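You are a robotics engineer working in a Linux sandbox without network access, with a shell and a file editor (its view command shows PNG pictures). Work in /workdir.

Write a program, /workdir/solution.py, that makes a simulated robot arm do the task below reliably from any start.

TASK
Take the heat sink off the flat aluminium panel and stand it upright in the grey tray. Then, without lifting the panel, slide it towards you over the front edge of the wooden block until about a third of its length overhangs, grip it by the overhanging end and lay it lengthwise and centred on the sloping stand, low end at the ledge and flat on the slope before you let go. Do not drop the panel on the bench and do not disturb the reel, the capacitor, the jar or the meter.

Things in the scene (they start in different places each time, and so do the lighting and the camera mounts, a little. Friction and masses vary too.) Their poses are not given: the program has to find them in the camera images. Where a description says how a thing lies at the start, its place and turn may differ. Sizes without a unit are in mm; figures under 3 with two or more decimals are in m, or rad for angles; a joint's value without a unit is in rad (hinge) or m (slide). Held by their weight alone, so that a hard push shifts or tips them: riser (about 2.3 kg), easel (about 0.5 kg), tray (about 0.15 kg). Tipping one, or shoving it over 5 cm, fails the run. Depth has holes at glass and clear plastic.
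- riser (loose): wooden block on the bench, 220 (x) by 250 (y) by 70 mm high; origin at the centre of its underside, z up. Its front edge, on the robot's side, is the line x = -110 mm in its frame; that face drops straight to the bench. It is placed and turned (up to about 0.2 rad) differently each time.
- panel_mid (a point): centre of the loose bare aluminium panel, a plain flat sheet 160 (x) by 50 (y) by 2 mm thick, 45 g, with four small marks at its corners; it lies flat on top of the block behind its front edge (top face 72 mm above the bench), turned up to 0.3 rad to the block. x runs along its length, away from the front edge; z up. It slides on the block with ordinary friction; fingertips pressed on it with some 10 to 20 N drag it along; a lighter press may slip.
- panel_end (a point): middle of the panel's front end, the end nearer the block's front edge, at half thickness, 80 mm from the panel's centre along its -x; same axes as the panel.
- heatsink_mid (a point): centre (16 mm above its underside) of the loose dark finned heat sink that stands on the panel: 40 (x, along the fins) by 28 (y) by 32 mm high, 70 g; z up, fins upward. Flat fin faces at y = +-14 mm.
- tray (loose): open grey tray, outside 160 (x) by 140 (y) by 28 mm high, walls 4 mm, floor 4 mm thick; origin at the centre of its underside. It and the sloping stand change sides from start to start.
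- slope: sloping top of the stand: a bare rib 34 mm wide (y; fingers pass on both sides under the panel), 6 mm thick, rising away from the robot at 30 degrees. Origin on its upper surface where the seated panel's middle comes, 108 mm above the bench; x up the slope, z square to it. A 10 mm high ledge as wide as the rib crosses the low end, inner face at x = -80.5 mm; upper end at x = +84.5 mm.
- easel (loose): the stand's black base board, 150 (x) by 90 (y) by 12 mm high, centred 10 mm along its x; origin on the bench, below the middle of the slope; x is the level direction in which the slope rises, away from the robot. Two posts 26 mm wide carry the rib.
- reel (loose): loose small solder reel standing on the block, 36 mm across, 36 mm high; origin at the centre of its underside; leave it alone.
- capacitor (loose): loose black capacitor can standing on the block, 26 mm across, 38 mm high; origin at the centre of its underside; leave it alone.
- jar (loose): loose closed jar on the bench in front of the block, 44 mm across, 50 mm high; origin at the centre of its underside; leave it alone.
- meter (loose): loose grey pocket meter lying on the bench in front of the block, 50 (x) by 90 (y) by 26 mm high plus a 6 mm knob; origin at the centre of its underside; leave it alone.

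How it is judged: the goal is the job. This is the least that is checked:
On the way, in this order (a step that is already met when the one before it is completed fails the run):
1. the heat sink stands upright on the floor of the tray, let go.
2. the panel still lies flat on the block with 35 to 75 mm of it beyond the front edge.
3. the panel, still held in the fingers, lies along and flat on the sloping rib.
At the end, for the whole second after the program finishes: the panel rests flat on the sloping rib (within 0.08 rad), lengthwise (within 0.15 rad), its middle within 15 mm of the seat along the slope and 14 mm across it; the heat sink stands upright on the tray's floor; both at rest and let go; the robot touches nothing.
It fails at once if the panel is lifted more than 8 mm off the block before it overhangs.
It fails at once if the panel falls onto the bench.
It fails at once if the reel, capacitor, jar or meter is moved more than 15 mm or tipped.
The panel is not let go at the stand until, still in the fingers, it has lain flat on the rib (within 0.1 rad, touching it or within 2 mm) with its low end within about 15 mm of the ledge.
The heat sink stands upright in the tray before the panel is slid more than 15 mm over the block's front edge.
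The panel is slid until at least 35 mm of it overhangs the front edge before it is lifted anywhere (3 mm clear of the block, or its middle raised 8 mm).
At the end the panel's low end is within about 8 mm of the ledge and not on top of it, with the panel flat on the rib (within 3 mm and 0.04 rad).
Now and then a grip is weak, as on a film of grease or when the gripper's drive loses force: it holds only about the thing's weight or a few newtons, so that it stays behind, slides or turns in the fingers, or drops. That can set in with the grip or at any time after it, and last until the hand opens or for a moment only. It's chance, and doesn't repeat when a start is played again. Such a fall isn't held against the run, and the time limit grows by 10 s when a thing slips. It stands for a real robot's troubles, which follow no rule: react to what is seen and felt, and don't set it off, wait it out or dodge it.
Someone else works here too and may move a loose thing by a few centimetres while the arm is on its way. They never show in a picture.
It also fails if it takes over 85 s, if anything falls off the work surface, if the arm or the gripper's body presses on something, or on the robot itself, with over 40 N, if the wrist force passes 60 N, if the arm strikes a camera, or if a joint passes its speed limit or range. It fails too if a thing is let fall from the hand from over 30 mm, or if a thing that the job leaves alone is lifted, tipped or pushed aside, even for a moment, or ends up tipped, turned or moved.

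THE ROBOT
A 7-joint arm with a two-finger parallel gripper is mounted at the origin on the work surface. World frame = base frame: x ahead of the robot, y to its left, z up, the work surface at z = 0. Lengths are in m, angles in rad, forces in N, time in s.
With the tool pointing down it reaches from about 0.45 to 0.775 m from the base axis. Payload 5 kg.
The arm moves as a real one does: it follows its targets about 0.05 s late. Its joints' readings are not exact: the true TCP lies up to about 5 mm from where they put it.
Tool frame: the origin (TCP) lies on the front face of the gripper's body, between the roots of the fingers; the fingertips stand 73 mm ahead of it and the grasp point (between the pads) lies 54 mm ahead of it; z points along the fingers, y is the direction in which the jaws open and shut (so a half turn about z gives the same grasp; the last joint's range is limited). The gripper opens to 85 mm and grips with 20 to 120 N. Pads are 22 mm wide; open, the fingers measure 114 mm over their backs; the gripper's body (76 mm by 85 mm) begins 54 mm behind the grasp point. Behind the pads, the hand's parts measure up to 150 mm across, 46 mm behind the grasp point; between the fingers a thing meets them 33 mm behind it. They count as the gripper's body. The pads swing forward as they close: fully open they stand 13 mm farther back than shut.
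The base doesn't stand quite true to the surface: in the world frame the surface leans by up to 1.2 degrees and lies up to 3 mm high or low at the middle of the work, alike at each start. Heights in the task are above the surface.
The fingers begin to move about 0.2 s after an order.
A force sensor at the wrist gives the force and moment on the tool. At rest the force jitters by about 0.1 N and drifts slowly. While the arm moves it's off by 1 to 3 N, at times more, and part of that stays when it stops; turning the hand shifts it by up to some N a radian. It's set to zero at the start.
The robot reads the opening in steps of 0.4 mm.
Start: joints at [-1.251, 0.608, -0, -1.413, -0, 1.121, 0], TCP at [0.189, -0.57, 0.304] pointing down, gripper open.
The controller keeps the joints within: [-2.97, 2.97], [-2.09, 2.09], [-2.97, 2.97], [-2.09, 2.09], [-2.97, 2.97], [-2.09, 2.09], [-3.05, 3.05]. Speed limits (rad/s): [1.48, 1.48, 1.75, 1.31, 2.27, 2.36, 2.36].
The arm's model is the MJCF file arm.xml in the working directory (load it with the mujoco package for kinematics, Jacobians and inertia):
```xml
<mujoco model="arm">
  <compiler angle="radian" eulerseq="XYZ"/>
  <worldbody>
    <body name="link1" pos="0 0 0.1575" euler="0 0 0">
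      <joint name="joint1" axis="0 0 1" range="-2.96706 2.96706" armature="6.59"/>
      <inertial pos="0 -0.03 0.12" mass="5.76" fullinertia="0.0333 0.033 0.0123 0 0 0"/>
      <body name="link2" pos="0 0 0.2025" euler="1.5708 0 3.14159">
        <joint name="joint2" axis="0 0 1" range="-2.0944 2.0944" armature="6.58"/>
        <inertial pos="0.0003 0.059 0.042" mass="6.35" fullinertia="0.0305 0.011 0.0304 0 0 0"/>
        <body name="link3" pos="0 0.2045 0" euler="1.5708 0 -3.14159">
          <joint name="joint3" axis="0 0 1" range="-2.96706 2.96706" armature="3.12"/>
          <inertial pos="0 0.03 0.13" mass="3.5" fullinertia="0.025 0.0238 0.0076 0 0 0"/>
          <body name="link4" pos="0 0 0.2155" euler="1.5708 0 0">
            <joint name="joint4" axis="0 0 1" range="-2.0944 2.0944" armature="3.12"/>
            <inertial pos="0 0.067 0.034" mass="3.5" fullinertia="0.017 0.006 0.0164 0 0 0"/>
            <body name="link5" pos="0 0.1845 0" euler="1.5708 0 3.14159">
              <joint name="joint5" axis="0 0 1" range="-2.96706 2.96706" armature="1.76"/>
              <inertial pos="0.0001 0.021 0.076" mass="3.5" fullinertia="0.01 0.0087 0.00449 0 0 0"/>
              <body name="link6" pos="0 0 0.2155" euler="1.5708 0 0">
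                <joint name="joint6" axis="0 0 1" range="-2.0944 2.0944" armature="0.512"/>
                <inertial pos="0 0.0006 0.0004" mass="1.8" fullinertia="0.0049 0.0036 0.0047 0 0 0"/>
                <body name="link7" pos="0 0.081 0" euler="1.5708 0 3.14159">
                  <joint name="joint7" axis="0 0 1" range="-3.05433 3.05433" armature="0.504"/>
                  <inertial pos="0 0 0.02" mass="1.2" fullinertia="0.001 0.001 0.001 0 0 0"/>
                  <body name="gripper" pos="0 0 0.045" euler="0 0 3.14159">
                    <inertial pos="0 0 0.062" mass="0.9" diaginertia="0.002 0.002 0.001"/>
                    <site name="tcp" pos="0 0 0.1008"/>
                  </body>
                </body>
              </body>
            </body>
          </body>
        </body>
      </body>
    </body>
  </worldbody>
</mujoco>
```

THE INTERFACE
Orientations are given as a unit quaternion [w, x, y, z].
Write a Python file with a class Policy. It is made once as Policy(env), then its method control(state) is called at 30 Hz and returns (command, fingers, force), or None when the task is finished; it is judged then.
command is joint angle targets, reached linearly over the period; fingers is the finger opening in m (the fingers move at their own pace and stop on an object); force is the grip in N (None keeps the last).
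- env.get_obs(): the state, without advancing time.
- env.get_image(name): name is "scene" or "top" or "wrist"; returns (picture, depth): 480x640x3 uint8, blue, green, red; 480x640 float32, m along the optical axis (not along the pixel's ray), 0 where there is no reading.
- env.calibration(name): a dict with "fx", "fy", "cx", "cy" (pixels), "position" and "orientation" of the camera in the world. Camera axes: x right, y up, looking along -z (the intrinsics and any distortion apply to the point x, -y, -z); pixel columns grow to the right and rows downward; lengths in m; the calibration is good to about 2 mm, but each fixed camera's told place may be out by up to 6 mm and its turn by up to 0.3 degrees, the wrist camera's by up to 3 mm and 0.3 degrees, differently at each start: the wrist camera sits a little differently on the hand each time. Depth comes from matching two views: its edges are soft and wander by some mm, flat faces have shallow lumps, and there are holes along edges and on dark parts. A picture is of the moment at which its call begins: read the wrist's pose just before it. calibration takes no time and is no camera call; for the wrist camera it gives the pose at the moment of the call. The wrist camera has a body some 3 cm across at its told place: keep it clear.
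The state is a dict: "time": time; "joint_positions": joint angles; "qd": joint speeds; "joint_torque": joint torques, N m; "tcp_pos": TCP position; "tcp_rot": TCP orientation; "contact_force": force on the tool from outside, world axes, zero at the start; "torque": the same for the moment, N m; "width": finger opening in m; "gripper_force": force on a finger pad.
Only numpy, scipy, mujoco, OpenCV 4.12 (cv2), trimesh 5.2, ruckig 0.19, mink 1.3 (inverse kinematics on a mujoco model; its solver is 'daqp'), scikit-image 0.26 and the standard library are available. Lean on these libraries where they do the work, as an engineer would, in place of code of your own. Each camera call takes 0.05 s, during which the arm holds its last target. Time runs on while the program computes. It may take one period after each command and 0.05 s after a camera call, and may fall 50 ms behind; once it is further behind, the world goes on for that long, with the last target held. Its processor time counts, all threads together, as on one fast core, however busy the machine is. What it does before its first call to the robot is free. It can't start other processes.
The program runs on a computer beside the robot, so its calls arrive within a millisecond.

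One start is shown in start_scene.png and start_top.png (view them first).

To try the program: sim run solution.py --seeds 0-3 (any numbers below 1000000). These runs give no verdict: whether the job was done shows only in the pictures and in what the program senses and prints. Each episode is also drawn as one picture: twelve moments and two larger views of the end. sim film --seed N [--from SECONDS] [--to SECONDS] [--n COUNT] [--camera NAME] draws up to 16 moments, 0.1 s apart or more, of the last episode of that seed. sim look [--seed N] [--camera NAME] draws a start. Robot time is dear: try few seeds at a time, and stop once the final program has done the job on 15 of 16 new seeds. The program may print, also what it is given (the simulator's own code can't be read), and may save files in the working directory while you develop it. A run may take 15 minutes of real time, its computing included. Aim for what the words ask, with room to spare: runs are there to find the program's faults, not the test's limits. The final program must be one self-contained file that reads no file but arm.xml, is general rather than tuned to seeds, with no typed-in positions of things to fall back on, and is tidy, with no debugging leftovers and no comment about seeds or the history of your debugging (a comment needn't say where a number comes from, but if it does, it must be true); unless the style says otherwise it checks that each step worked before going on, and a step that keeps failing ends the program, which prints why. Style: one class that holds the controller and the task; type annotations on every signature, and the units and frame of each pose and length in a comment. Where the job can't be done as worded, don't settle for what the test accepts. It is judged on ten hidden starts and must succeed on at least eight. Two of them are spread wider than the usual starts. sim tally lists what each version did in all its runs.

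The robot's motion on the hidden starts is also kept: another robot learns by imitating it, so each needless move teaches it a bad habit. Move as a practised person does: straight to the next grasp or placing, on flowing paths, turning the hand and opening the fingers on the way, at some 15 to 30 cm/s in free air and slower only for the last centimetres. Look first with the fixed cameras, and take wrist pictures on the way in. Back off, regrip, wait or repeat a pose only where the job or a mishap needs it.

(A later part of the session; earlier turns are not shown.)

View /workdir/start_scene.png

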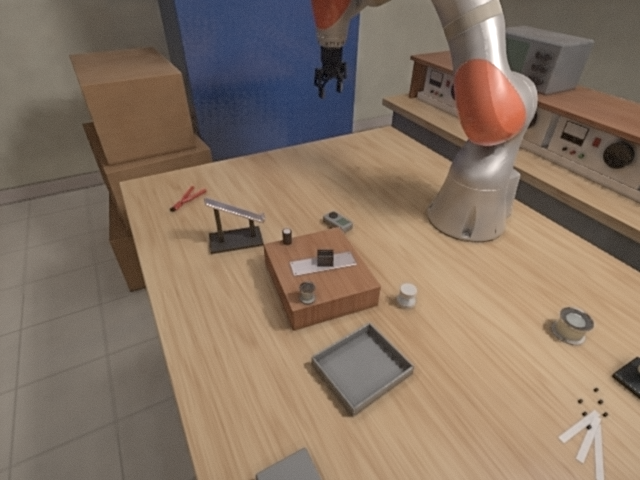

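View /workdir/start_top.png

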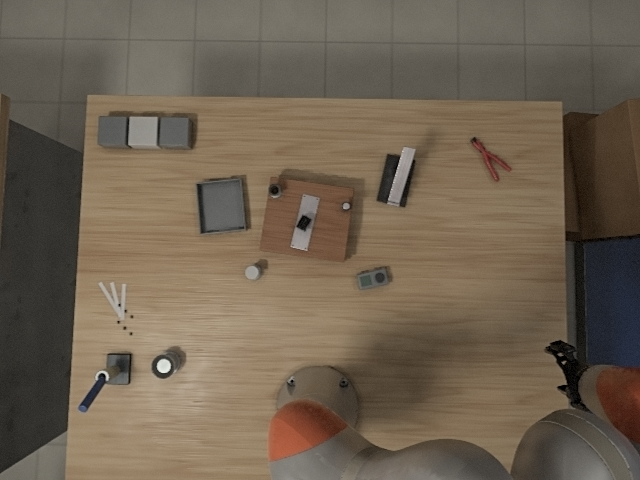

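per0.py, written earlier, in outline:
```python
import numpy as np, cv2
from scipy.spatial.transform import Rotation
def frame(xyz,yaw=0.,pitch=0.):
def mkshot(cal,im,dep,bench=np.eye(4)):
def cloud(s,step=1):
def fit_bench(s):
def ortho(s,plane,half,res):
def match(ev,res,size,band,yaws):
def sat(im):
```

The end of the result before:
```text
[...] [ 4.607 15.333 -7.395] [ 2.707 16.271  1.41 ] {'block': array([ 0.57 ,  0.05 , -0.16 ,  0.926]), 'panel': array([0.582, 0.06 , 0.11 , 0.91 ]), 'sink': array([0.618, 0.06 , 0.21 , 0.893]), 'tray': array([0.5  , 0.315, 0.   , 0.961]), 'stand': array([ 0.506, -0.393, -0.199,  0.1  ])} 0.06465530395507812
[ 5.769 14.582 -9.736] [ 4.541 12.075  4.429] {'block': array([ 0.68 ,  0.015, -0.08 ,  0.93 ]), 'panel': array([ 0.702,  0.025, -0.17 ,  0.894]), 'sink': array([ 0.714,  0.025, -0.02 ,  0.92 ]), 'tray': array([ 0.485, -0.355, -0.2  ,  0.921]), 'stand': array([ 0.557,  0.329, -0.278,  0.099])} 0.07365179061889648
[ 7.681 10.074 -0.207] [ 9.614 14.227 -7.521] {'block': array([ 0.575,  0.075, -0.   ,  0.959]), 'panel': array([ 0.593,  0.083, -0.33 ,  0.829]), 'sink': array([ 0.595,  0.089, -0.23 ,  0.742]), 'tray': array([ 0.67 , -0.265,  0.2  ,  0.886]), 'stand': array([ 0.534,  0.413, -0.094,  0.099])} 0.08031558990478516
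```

```bash
cd /workdir; sim run tour.py --seeds 5-6; cat > v2.py <<'E'
import glob,pickle,sys
from per0 import *
for j,f in enumerate(sorted(glob.glob('data/t_*'))):
    B,o,rec=pickle.load(open(f,'rb'));t=[]
    for n,cal,I,st in rec:
        if n!='wrist':continue
        s=mkshot(cal,*I,B);P=cloud(s)
        h=cv2.applyColorMap(np.clip((P[...,2]+.02)/.19*255,0,255).astype('u1'),cv2.COLORMAP_TURBO);h[s['dep']==0]=0
        t.append(np.hstack([s['im'],h]))
    t.append(np.hstack([rec[-2][2][0],rec[-1][2][0]]))
    cv2.imwrite('t%d.png'%j,np.hstack([np.vstack(t[:3]),np.vstack(t[3:])]))
E
python v2.py
```

View /workdir/t0.png

View /workdir/t1.png

```text
seed 5: ran (9.43 s)
  peaks (forces smoothed over 0.04 s; joint_speed as a share of its limit): {'wrist_N': 11.4, 'joint_speed': 0.72}
  printed:
    {'block': array([ 0.68      ,  0.015     , -0.08      ,  0.92951202]), 'panel': array([ 0.702     ,  0.025     , -0.17      ,  0.89418662]), 'sink': array([ 0.714     ,  0.025     , -0.02      ,  0.92029023]), 'tray': array([ 0.485     , -0.355     , -0.2       ,  0.92118108]), 'stand': array([ 0.55708917,  0.3285591 , -0.27762228,  0.09867466])}
seed 6: ran (9.48 s, 0.05 s of it while the program computed)
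  peaks (forces smoothed over 0.04 s; joint_speed as a share of its limit): {'wrist_N': 4.29, 'joint_speed': 0.81}
  printed:
    {'block': array([ 5.75000000e-01,  7.50000000e-02, -2.22044605e-16,  9.59203005e-01]), 'panel': array([ 0.593     ,  0.083     , -0.33      ,  0.82948053]), 'sink': array([ 0.595     ,  0.089     , -0.23      ,  0.74216145]), 'tray': array([ 0.67      , -0.265     ,  0.2       ,  0.88550019]), 'stand': array([ 0.53381252,  0.4132484 , -0.0943541 ,  0.09927243])}
seed 5 drawn, picture: /workdir/pics/film_10_5.png
seed 6 drawn, picture: /workdir/pics/film_10_6.png
2 run
```

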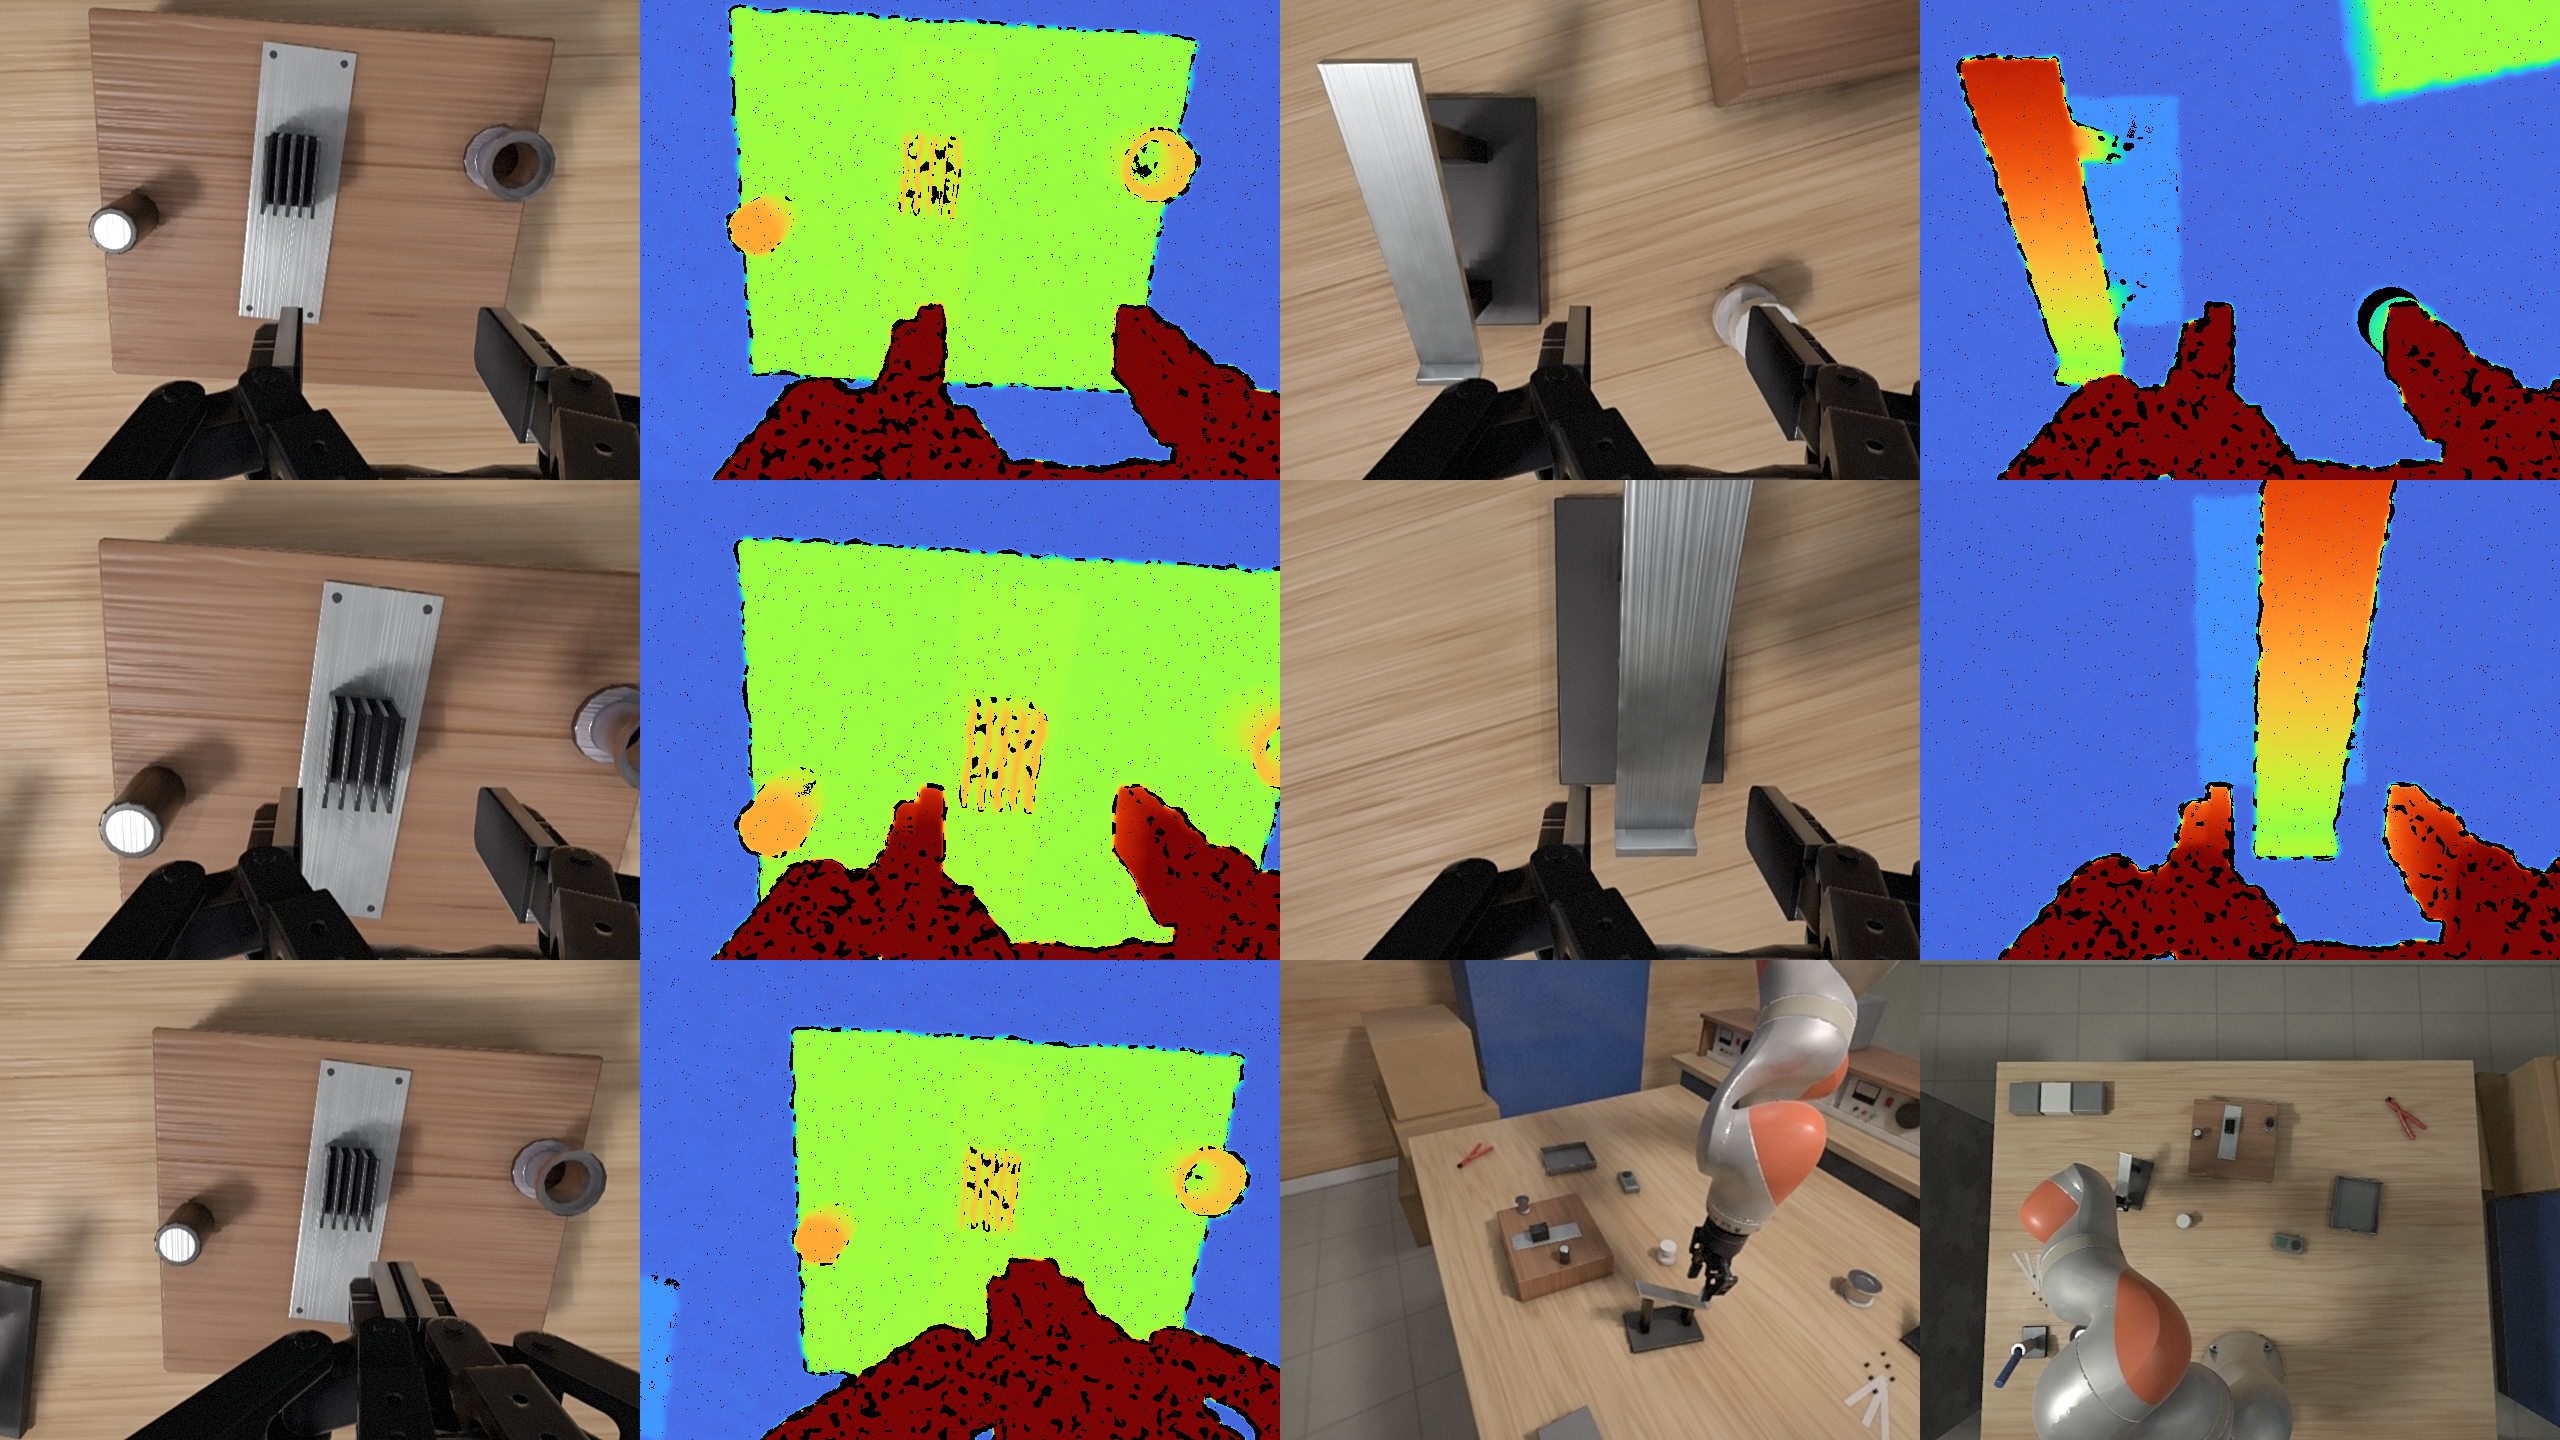

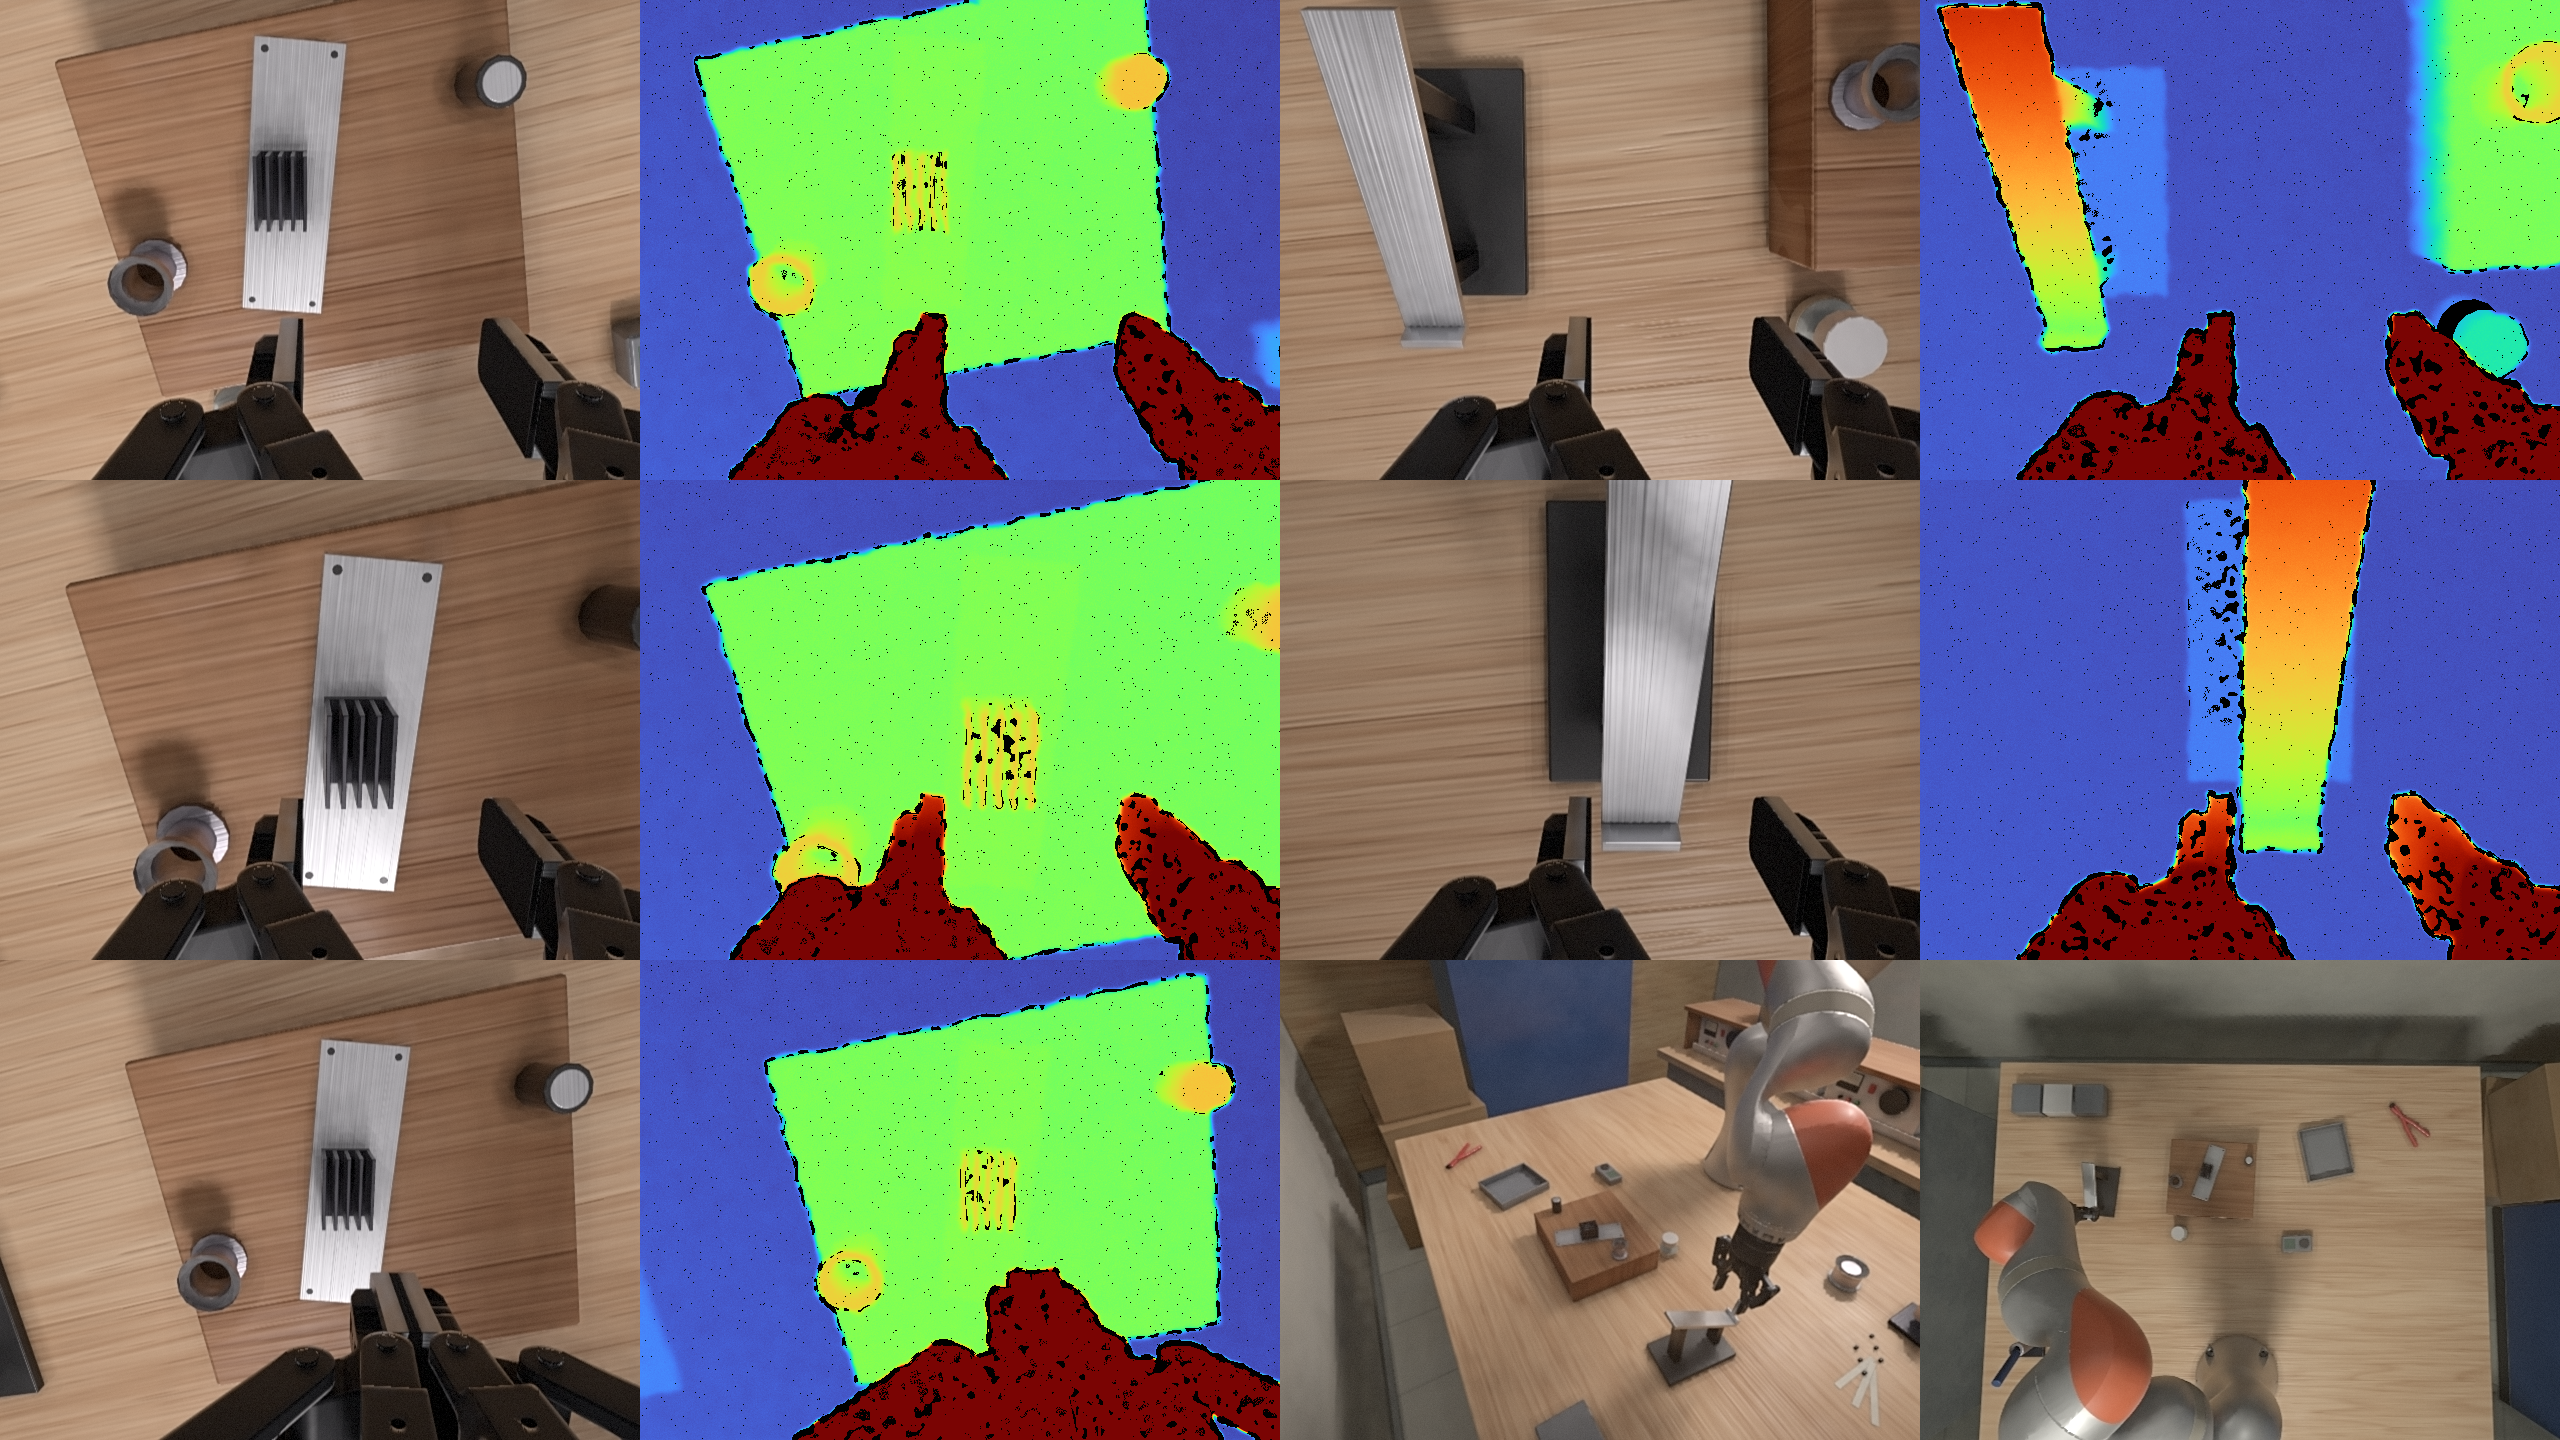

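View /workdir/pics/film_10_5.png

```bash
cd /workdir; cat > v3.py <<'E'
import glob,pickle,sys
from per0 import *
np.set_printoptions(precision=4,suppress=True,linewidth=200)
for j,f in enumerate(sorted(glob.glob('data/t_*'))):
    B,o,rec=pickle.load(open(f,'rb'));t=[]
    for n,cal,I,st in rec:
        if n!='wrist':continue
        s=mkshot(cal,*I,B);P=cloud(s,3).reshape(-1,3)
        out=[]
        for h in(0,.07):
            p=P[abs(P[:,2]-h)<.015]
            if len(p)<3000: continue
            z=np.median(p[:,2]);p=p[abs(p[:,2]-z)<.003];c=p.mean(0);A=p[:,:2]-c[:2];k=np.linalg.lstsq(A,p[:,2]-c[2],rcond=None)[0]
            out+=[(c,k,round(np.std(A@k-p[:,2]),5))]
        print(st['joint_positions'],st['contact_force'],st['width'],st['gripper_force'],'\n    ',out)
E
python v3.py
```

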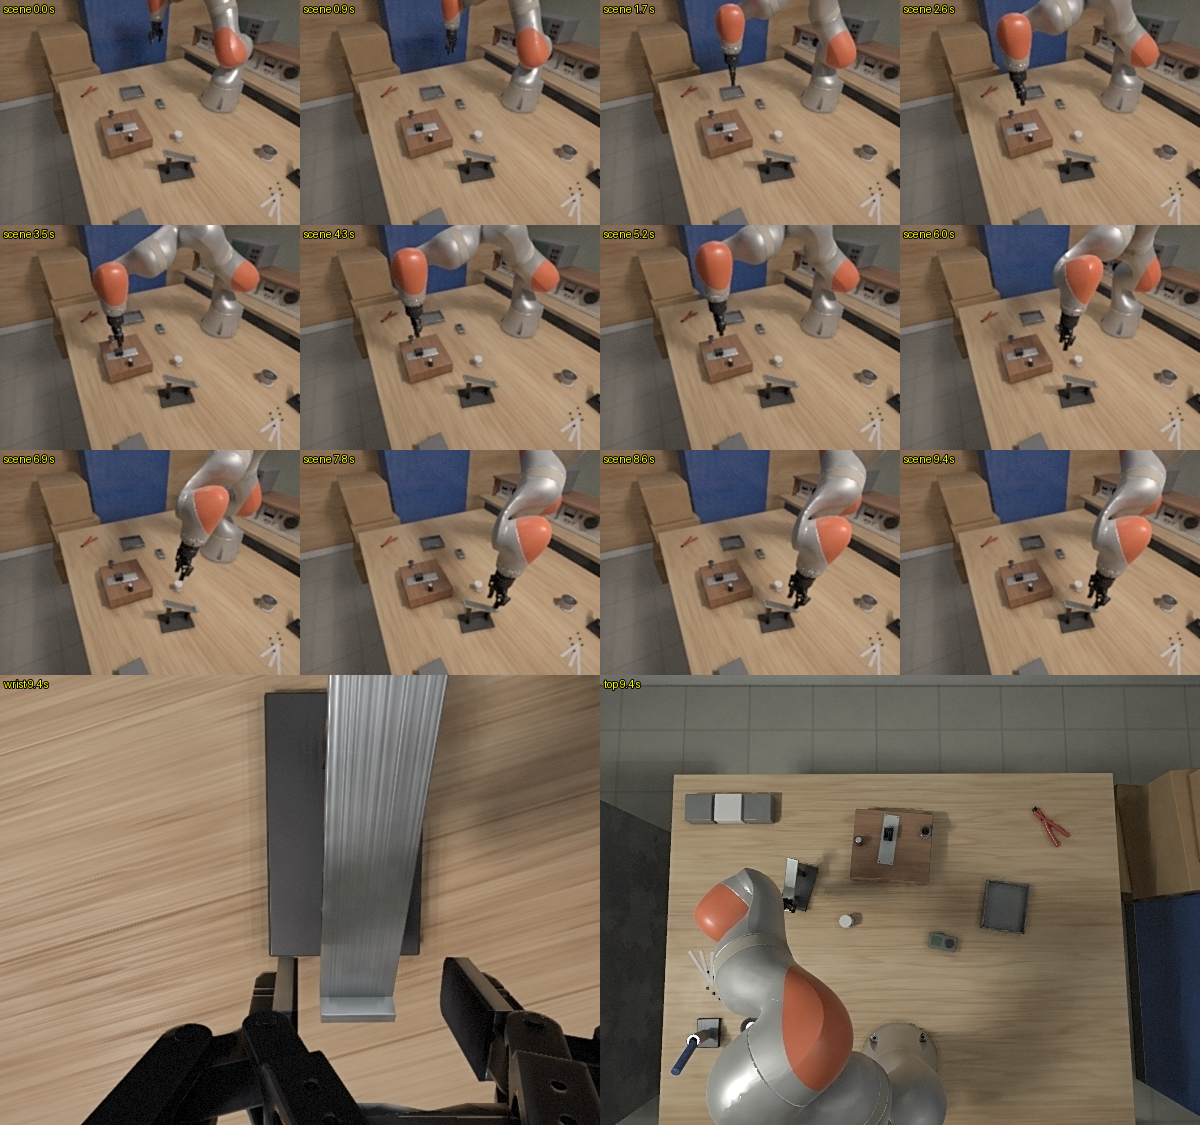

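```text
[-0.0183  0.821  -0.     -1.1137  0.0158  1.2014 -0.0039] [-0.5054 -0.8996  0.154 ] 0.054955 0.0 
     [(array([0.653 , 0.0256, 0.004 ]), array([-0.0024,  0.0036]), np.float64(0.00084)), (array([0.7014, 0.0201, 0.0739]), array([-0.0015,  0.0038]), np.float64(0.001))]
[ 0.0261  0.9699  0.     -1.0207  0.0158  1.145   0.0396] [-0.383  -0.6088 -0.1595] 0.054955 0.0 
     [(array([0.7512, 0.1161, 0.0038]), array([-0.0028,  0.0034]), np.float64(0.00076)), (array([0.728 , 0.0226, 0.0737]), array([-0.0039,  0.0036]), np.float64(0.00099))]
[ 0.0246  0.899   0.     -0.9684  0.0151  1.2681  0.0402] [-0.2947 -0.8363 -0.0514] 0.0 0.0 
     [(array([0.7229, 0.0904, 0.0039]), array([-0.0025,  0.0035]), np.float64(0.00083)), (array([0.7155, 0.0245, 0.0739]), array([-0.0024,  0.0037]), np.float64(0.00099))]
[ 0.4818  0.515   0.     -1.7424 -0.1559  0.7546  0.8675] [-0.3926 -0.6377 -0.1456] 0.050028 0.0 
     [(array([0.5332, 0.2433, 0.0039]), array([-0.0034,  0.0006]), np.float64(0.00078))]
[ 0.6528  0.7152 -0.     -1.575  -0.1895  0.7449  1.0644] [-0.6511 -0.4932 -0.2508] 0.050028 0.0 
     [(array([0.5463, 0.3701, 0.0035]), array([-0.0037,  0.0003]), np.float64(0.00072))]
[ 0.0957  0.5496 -0.     -1.5554  0.0108  1.028   0.3201] [-1.0116  0.0635  0.0204] 0.054955 0.0 
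     [(array([ 0.5211,  0.106 , -0.003 ]), array([-0.0049,  0.0083]), np.float64(0.00078)), (array([0.5919, 0.0776, 0.0666]), array([-0.0045,  0.0095]), np.float64(0.00099))]
[ 0.142   0.7082 -0.     -1.4875  0.011   0.937   0.3655] [-1.2068 -0.2008 -0.1087] 0.054955 0.0 
     [(array([ 0.6334,  0.2266, -0.0027]), array([-0.0065,  0.0079]), np.float64(0.00076)), (array([0.61  , 0.0726, 0.0663]), array([-0.0056,  0.0101]), np.float64(0.00097))]
[ 0.1409  0.6184  0.     -1.4394  0.0101  1.0748  0.3661] [-0.9332 -0.2866  0.0707] 0.0 0.0 
     [(array([ 0.6038,  0.1949, -0.0027]), array([-0.0057,  0.0083]), np.float64(0.00081)), (array([0.5987, 0.0749, 0.0664]), array([-0.005 ,  0.0098]), np.float64(0.00098))]
[ 0.6216  0.5242  0.     -1.6961 -0.1523  0.7863  0.8173] [-0.8983 -0.2323 -0.2207] 0.050028 0.0 
     [(array([ 0.4931,  0.3464, -0.0026]), array([-0.0065,  0.006 ]), np.float64(0.00079)), (array([0.5371, 0.1923, 0.0661]), array([-0.0047,  0.0033]), np.float64(0.00091))]
[ 0.7715  0.7451 -0.     -1.4877 -0.1791  0.7935  0.9852] [-1.0511 -0.1843 -0.1276] 0.050028 0.0 
     [(array([ 0.51  ,  0.4483, -0.0025]), array([-0.0071,  0.0058]), np.float64(0.00073))]
```

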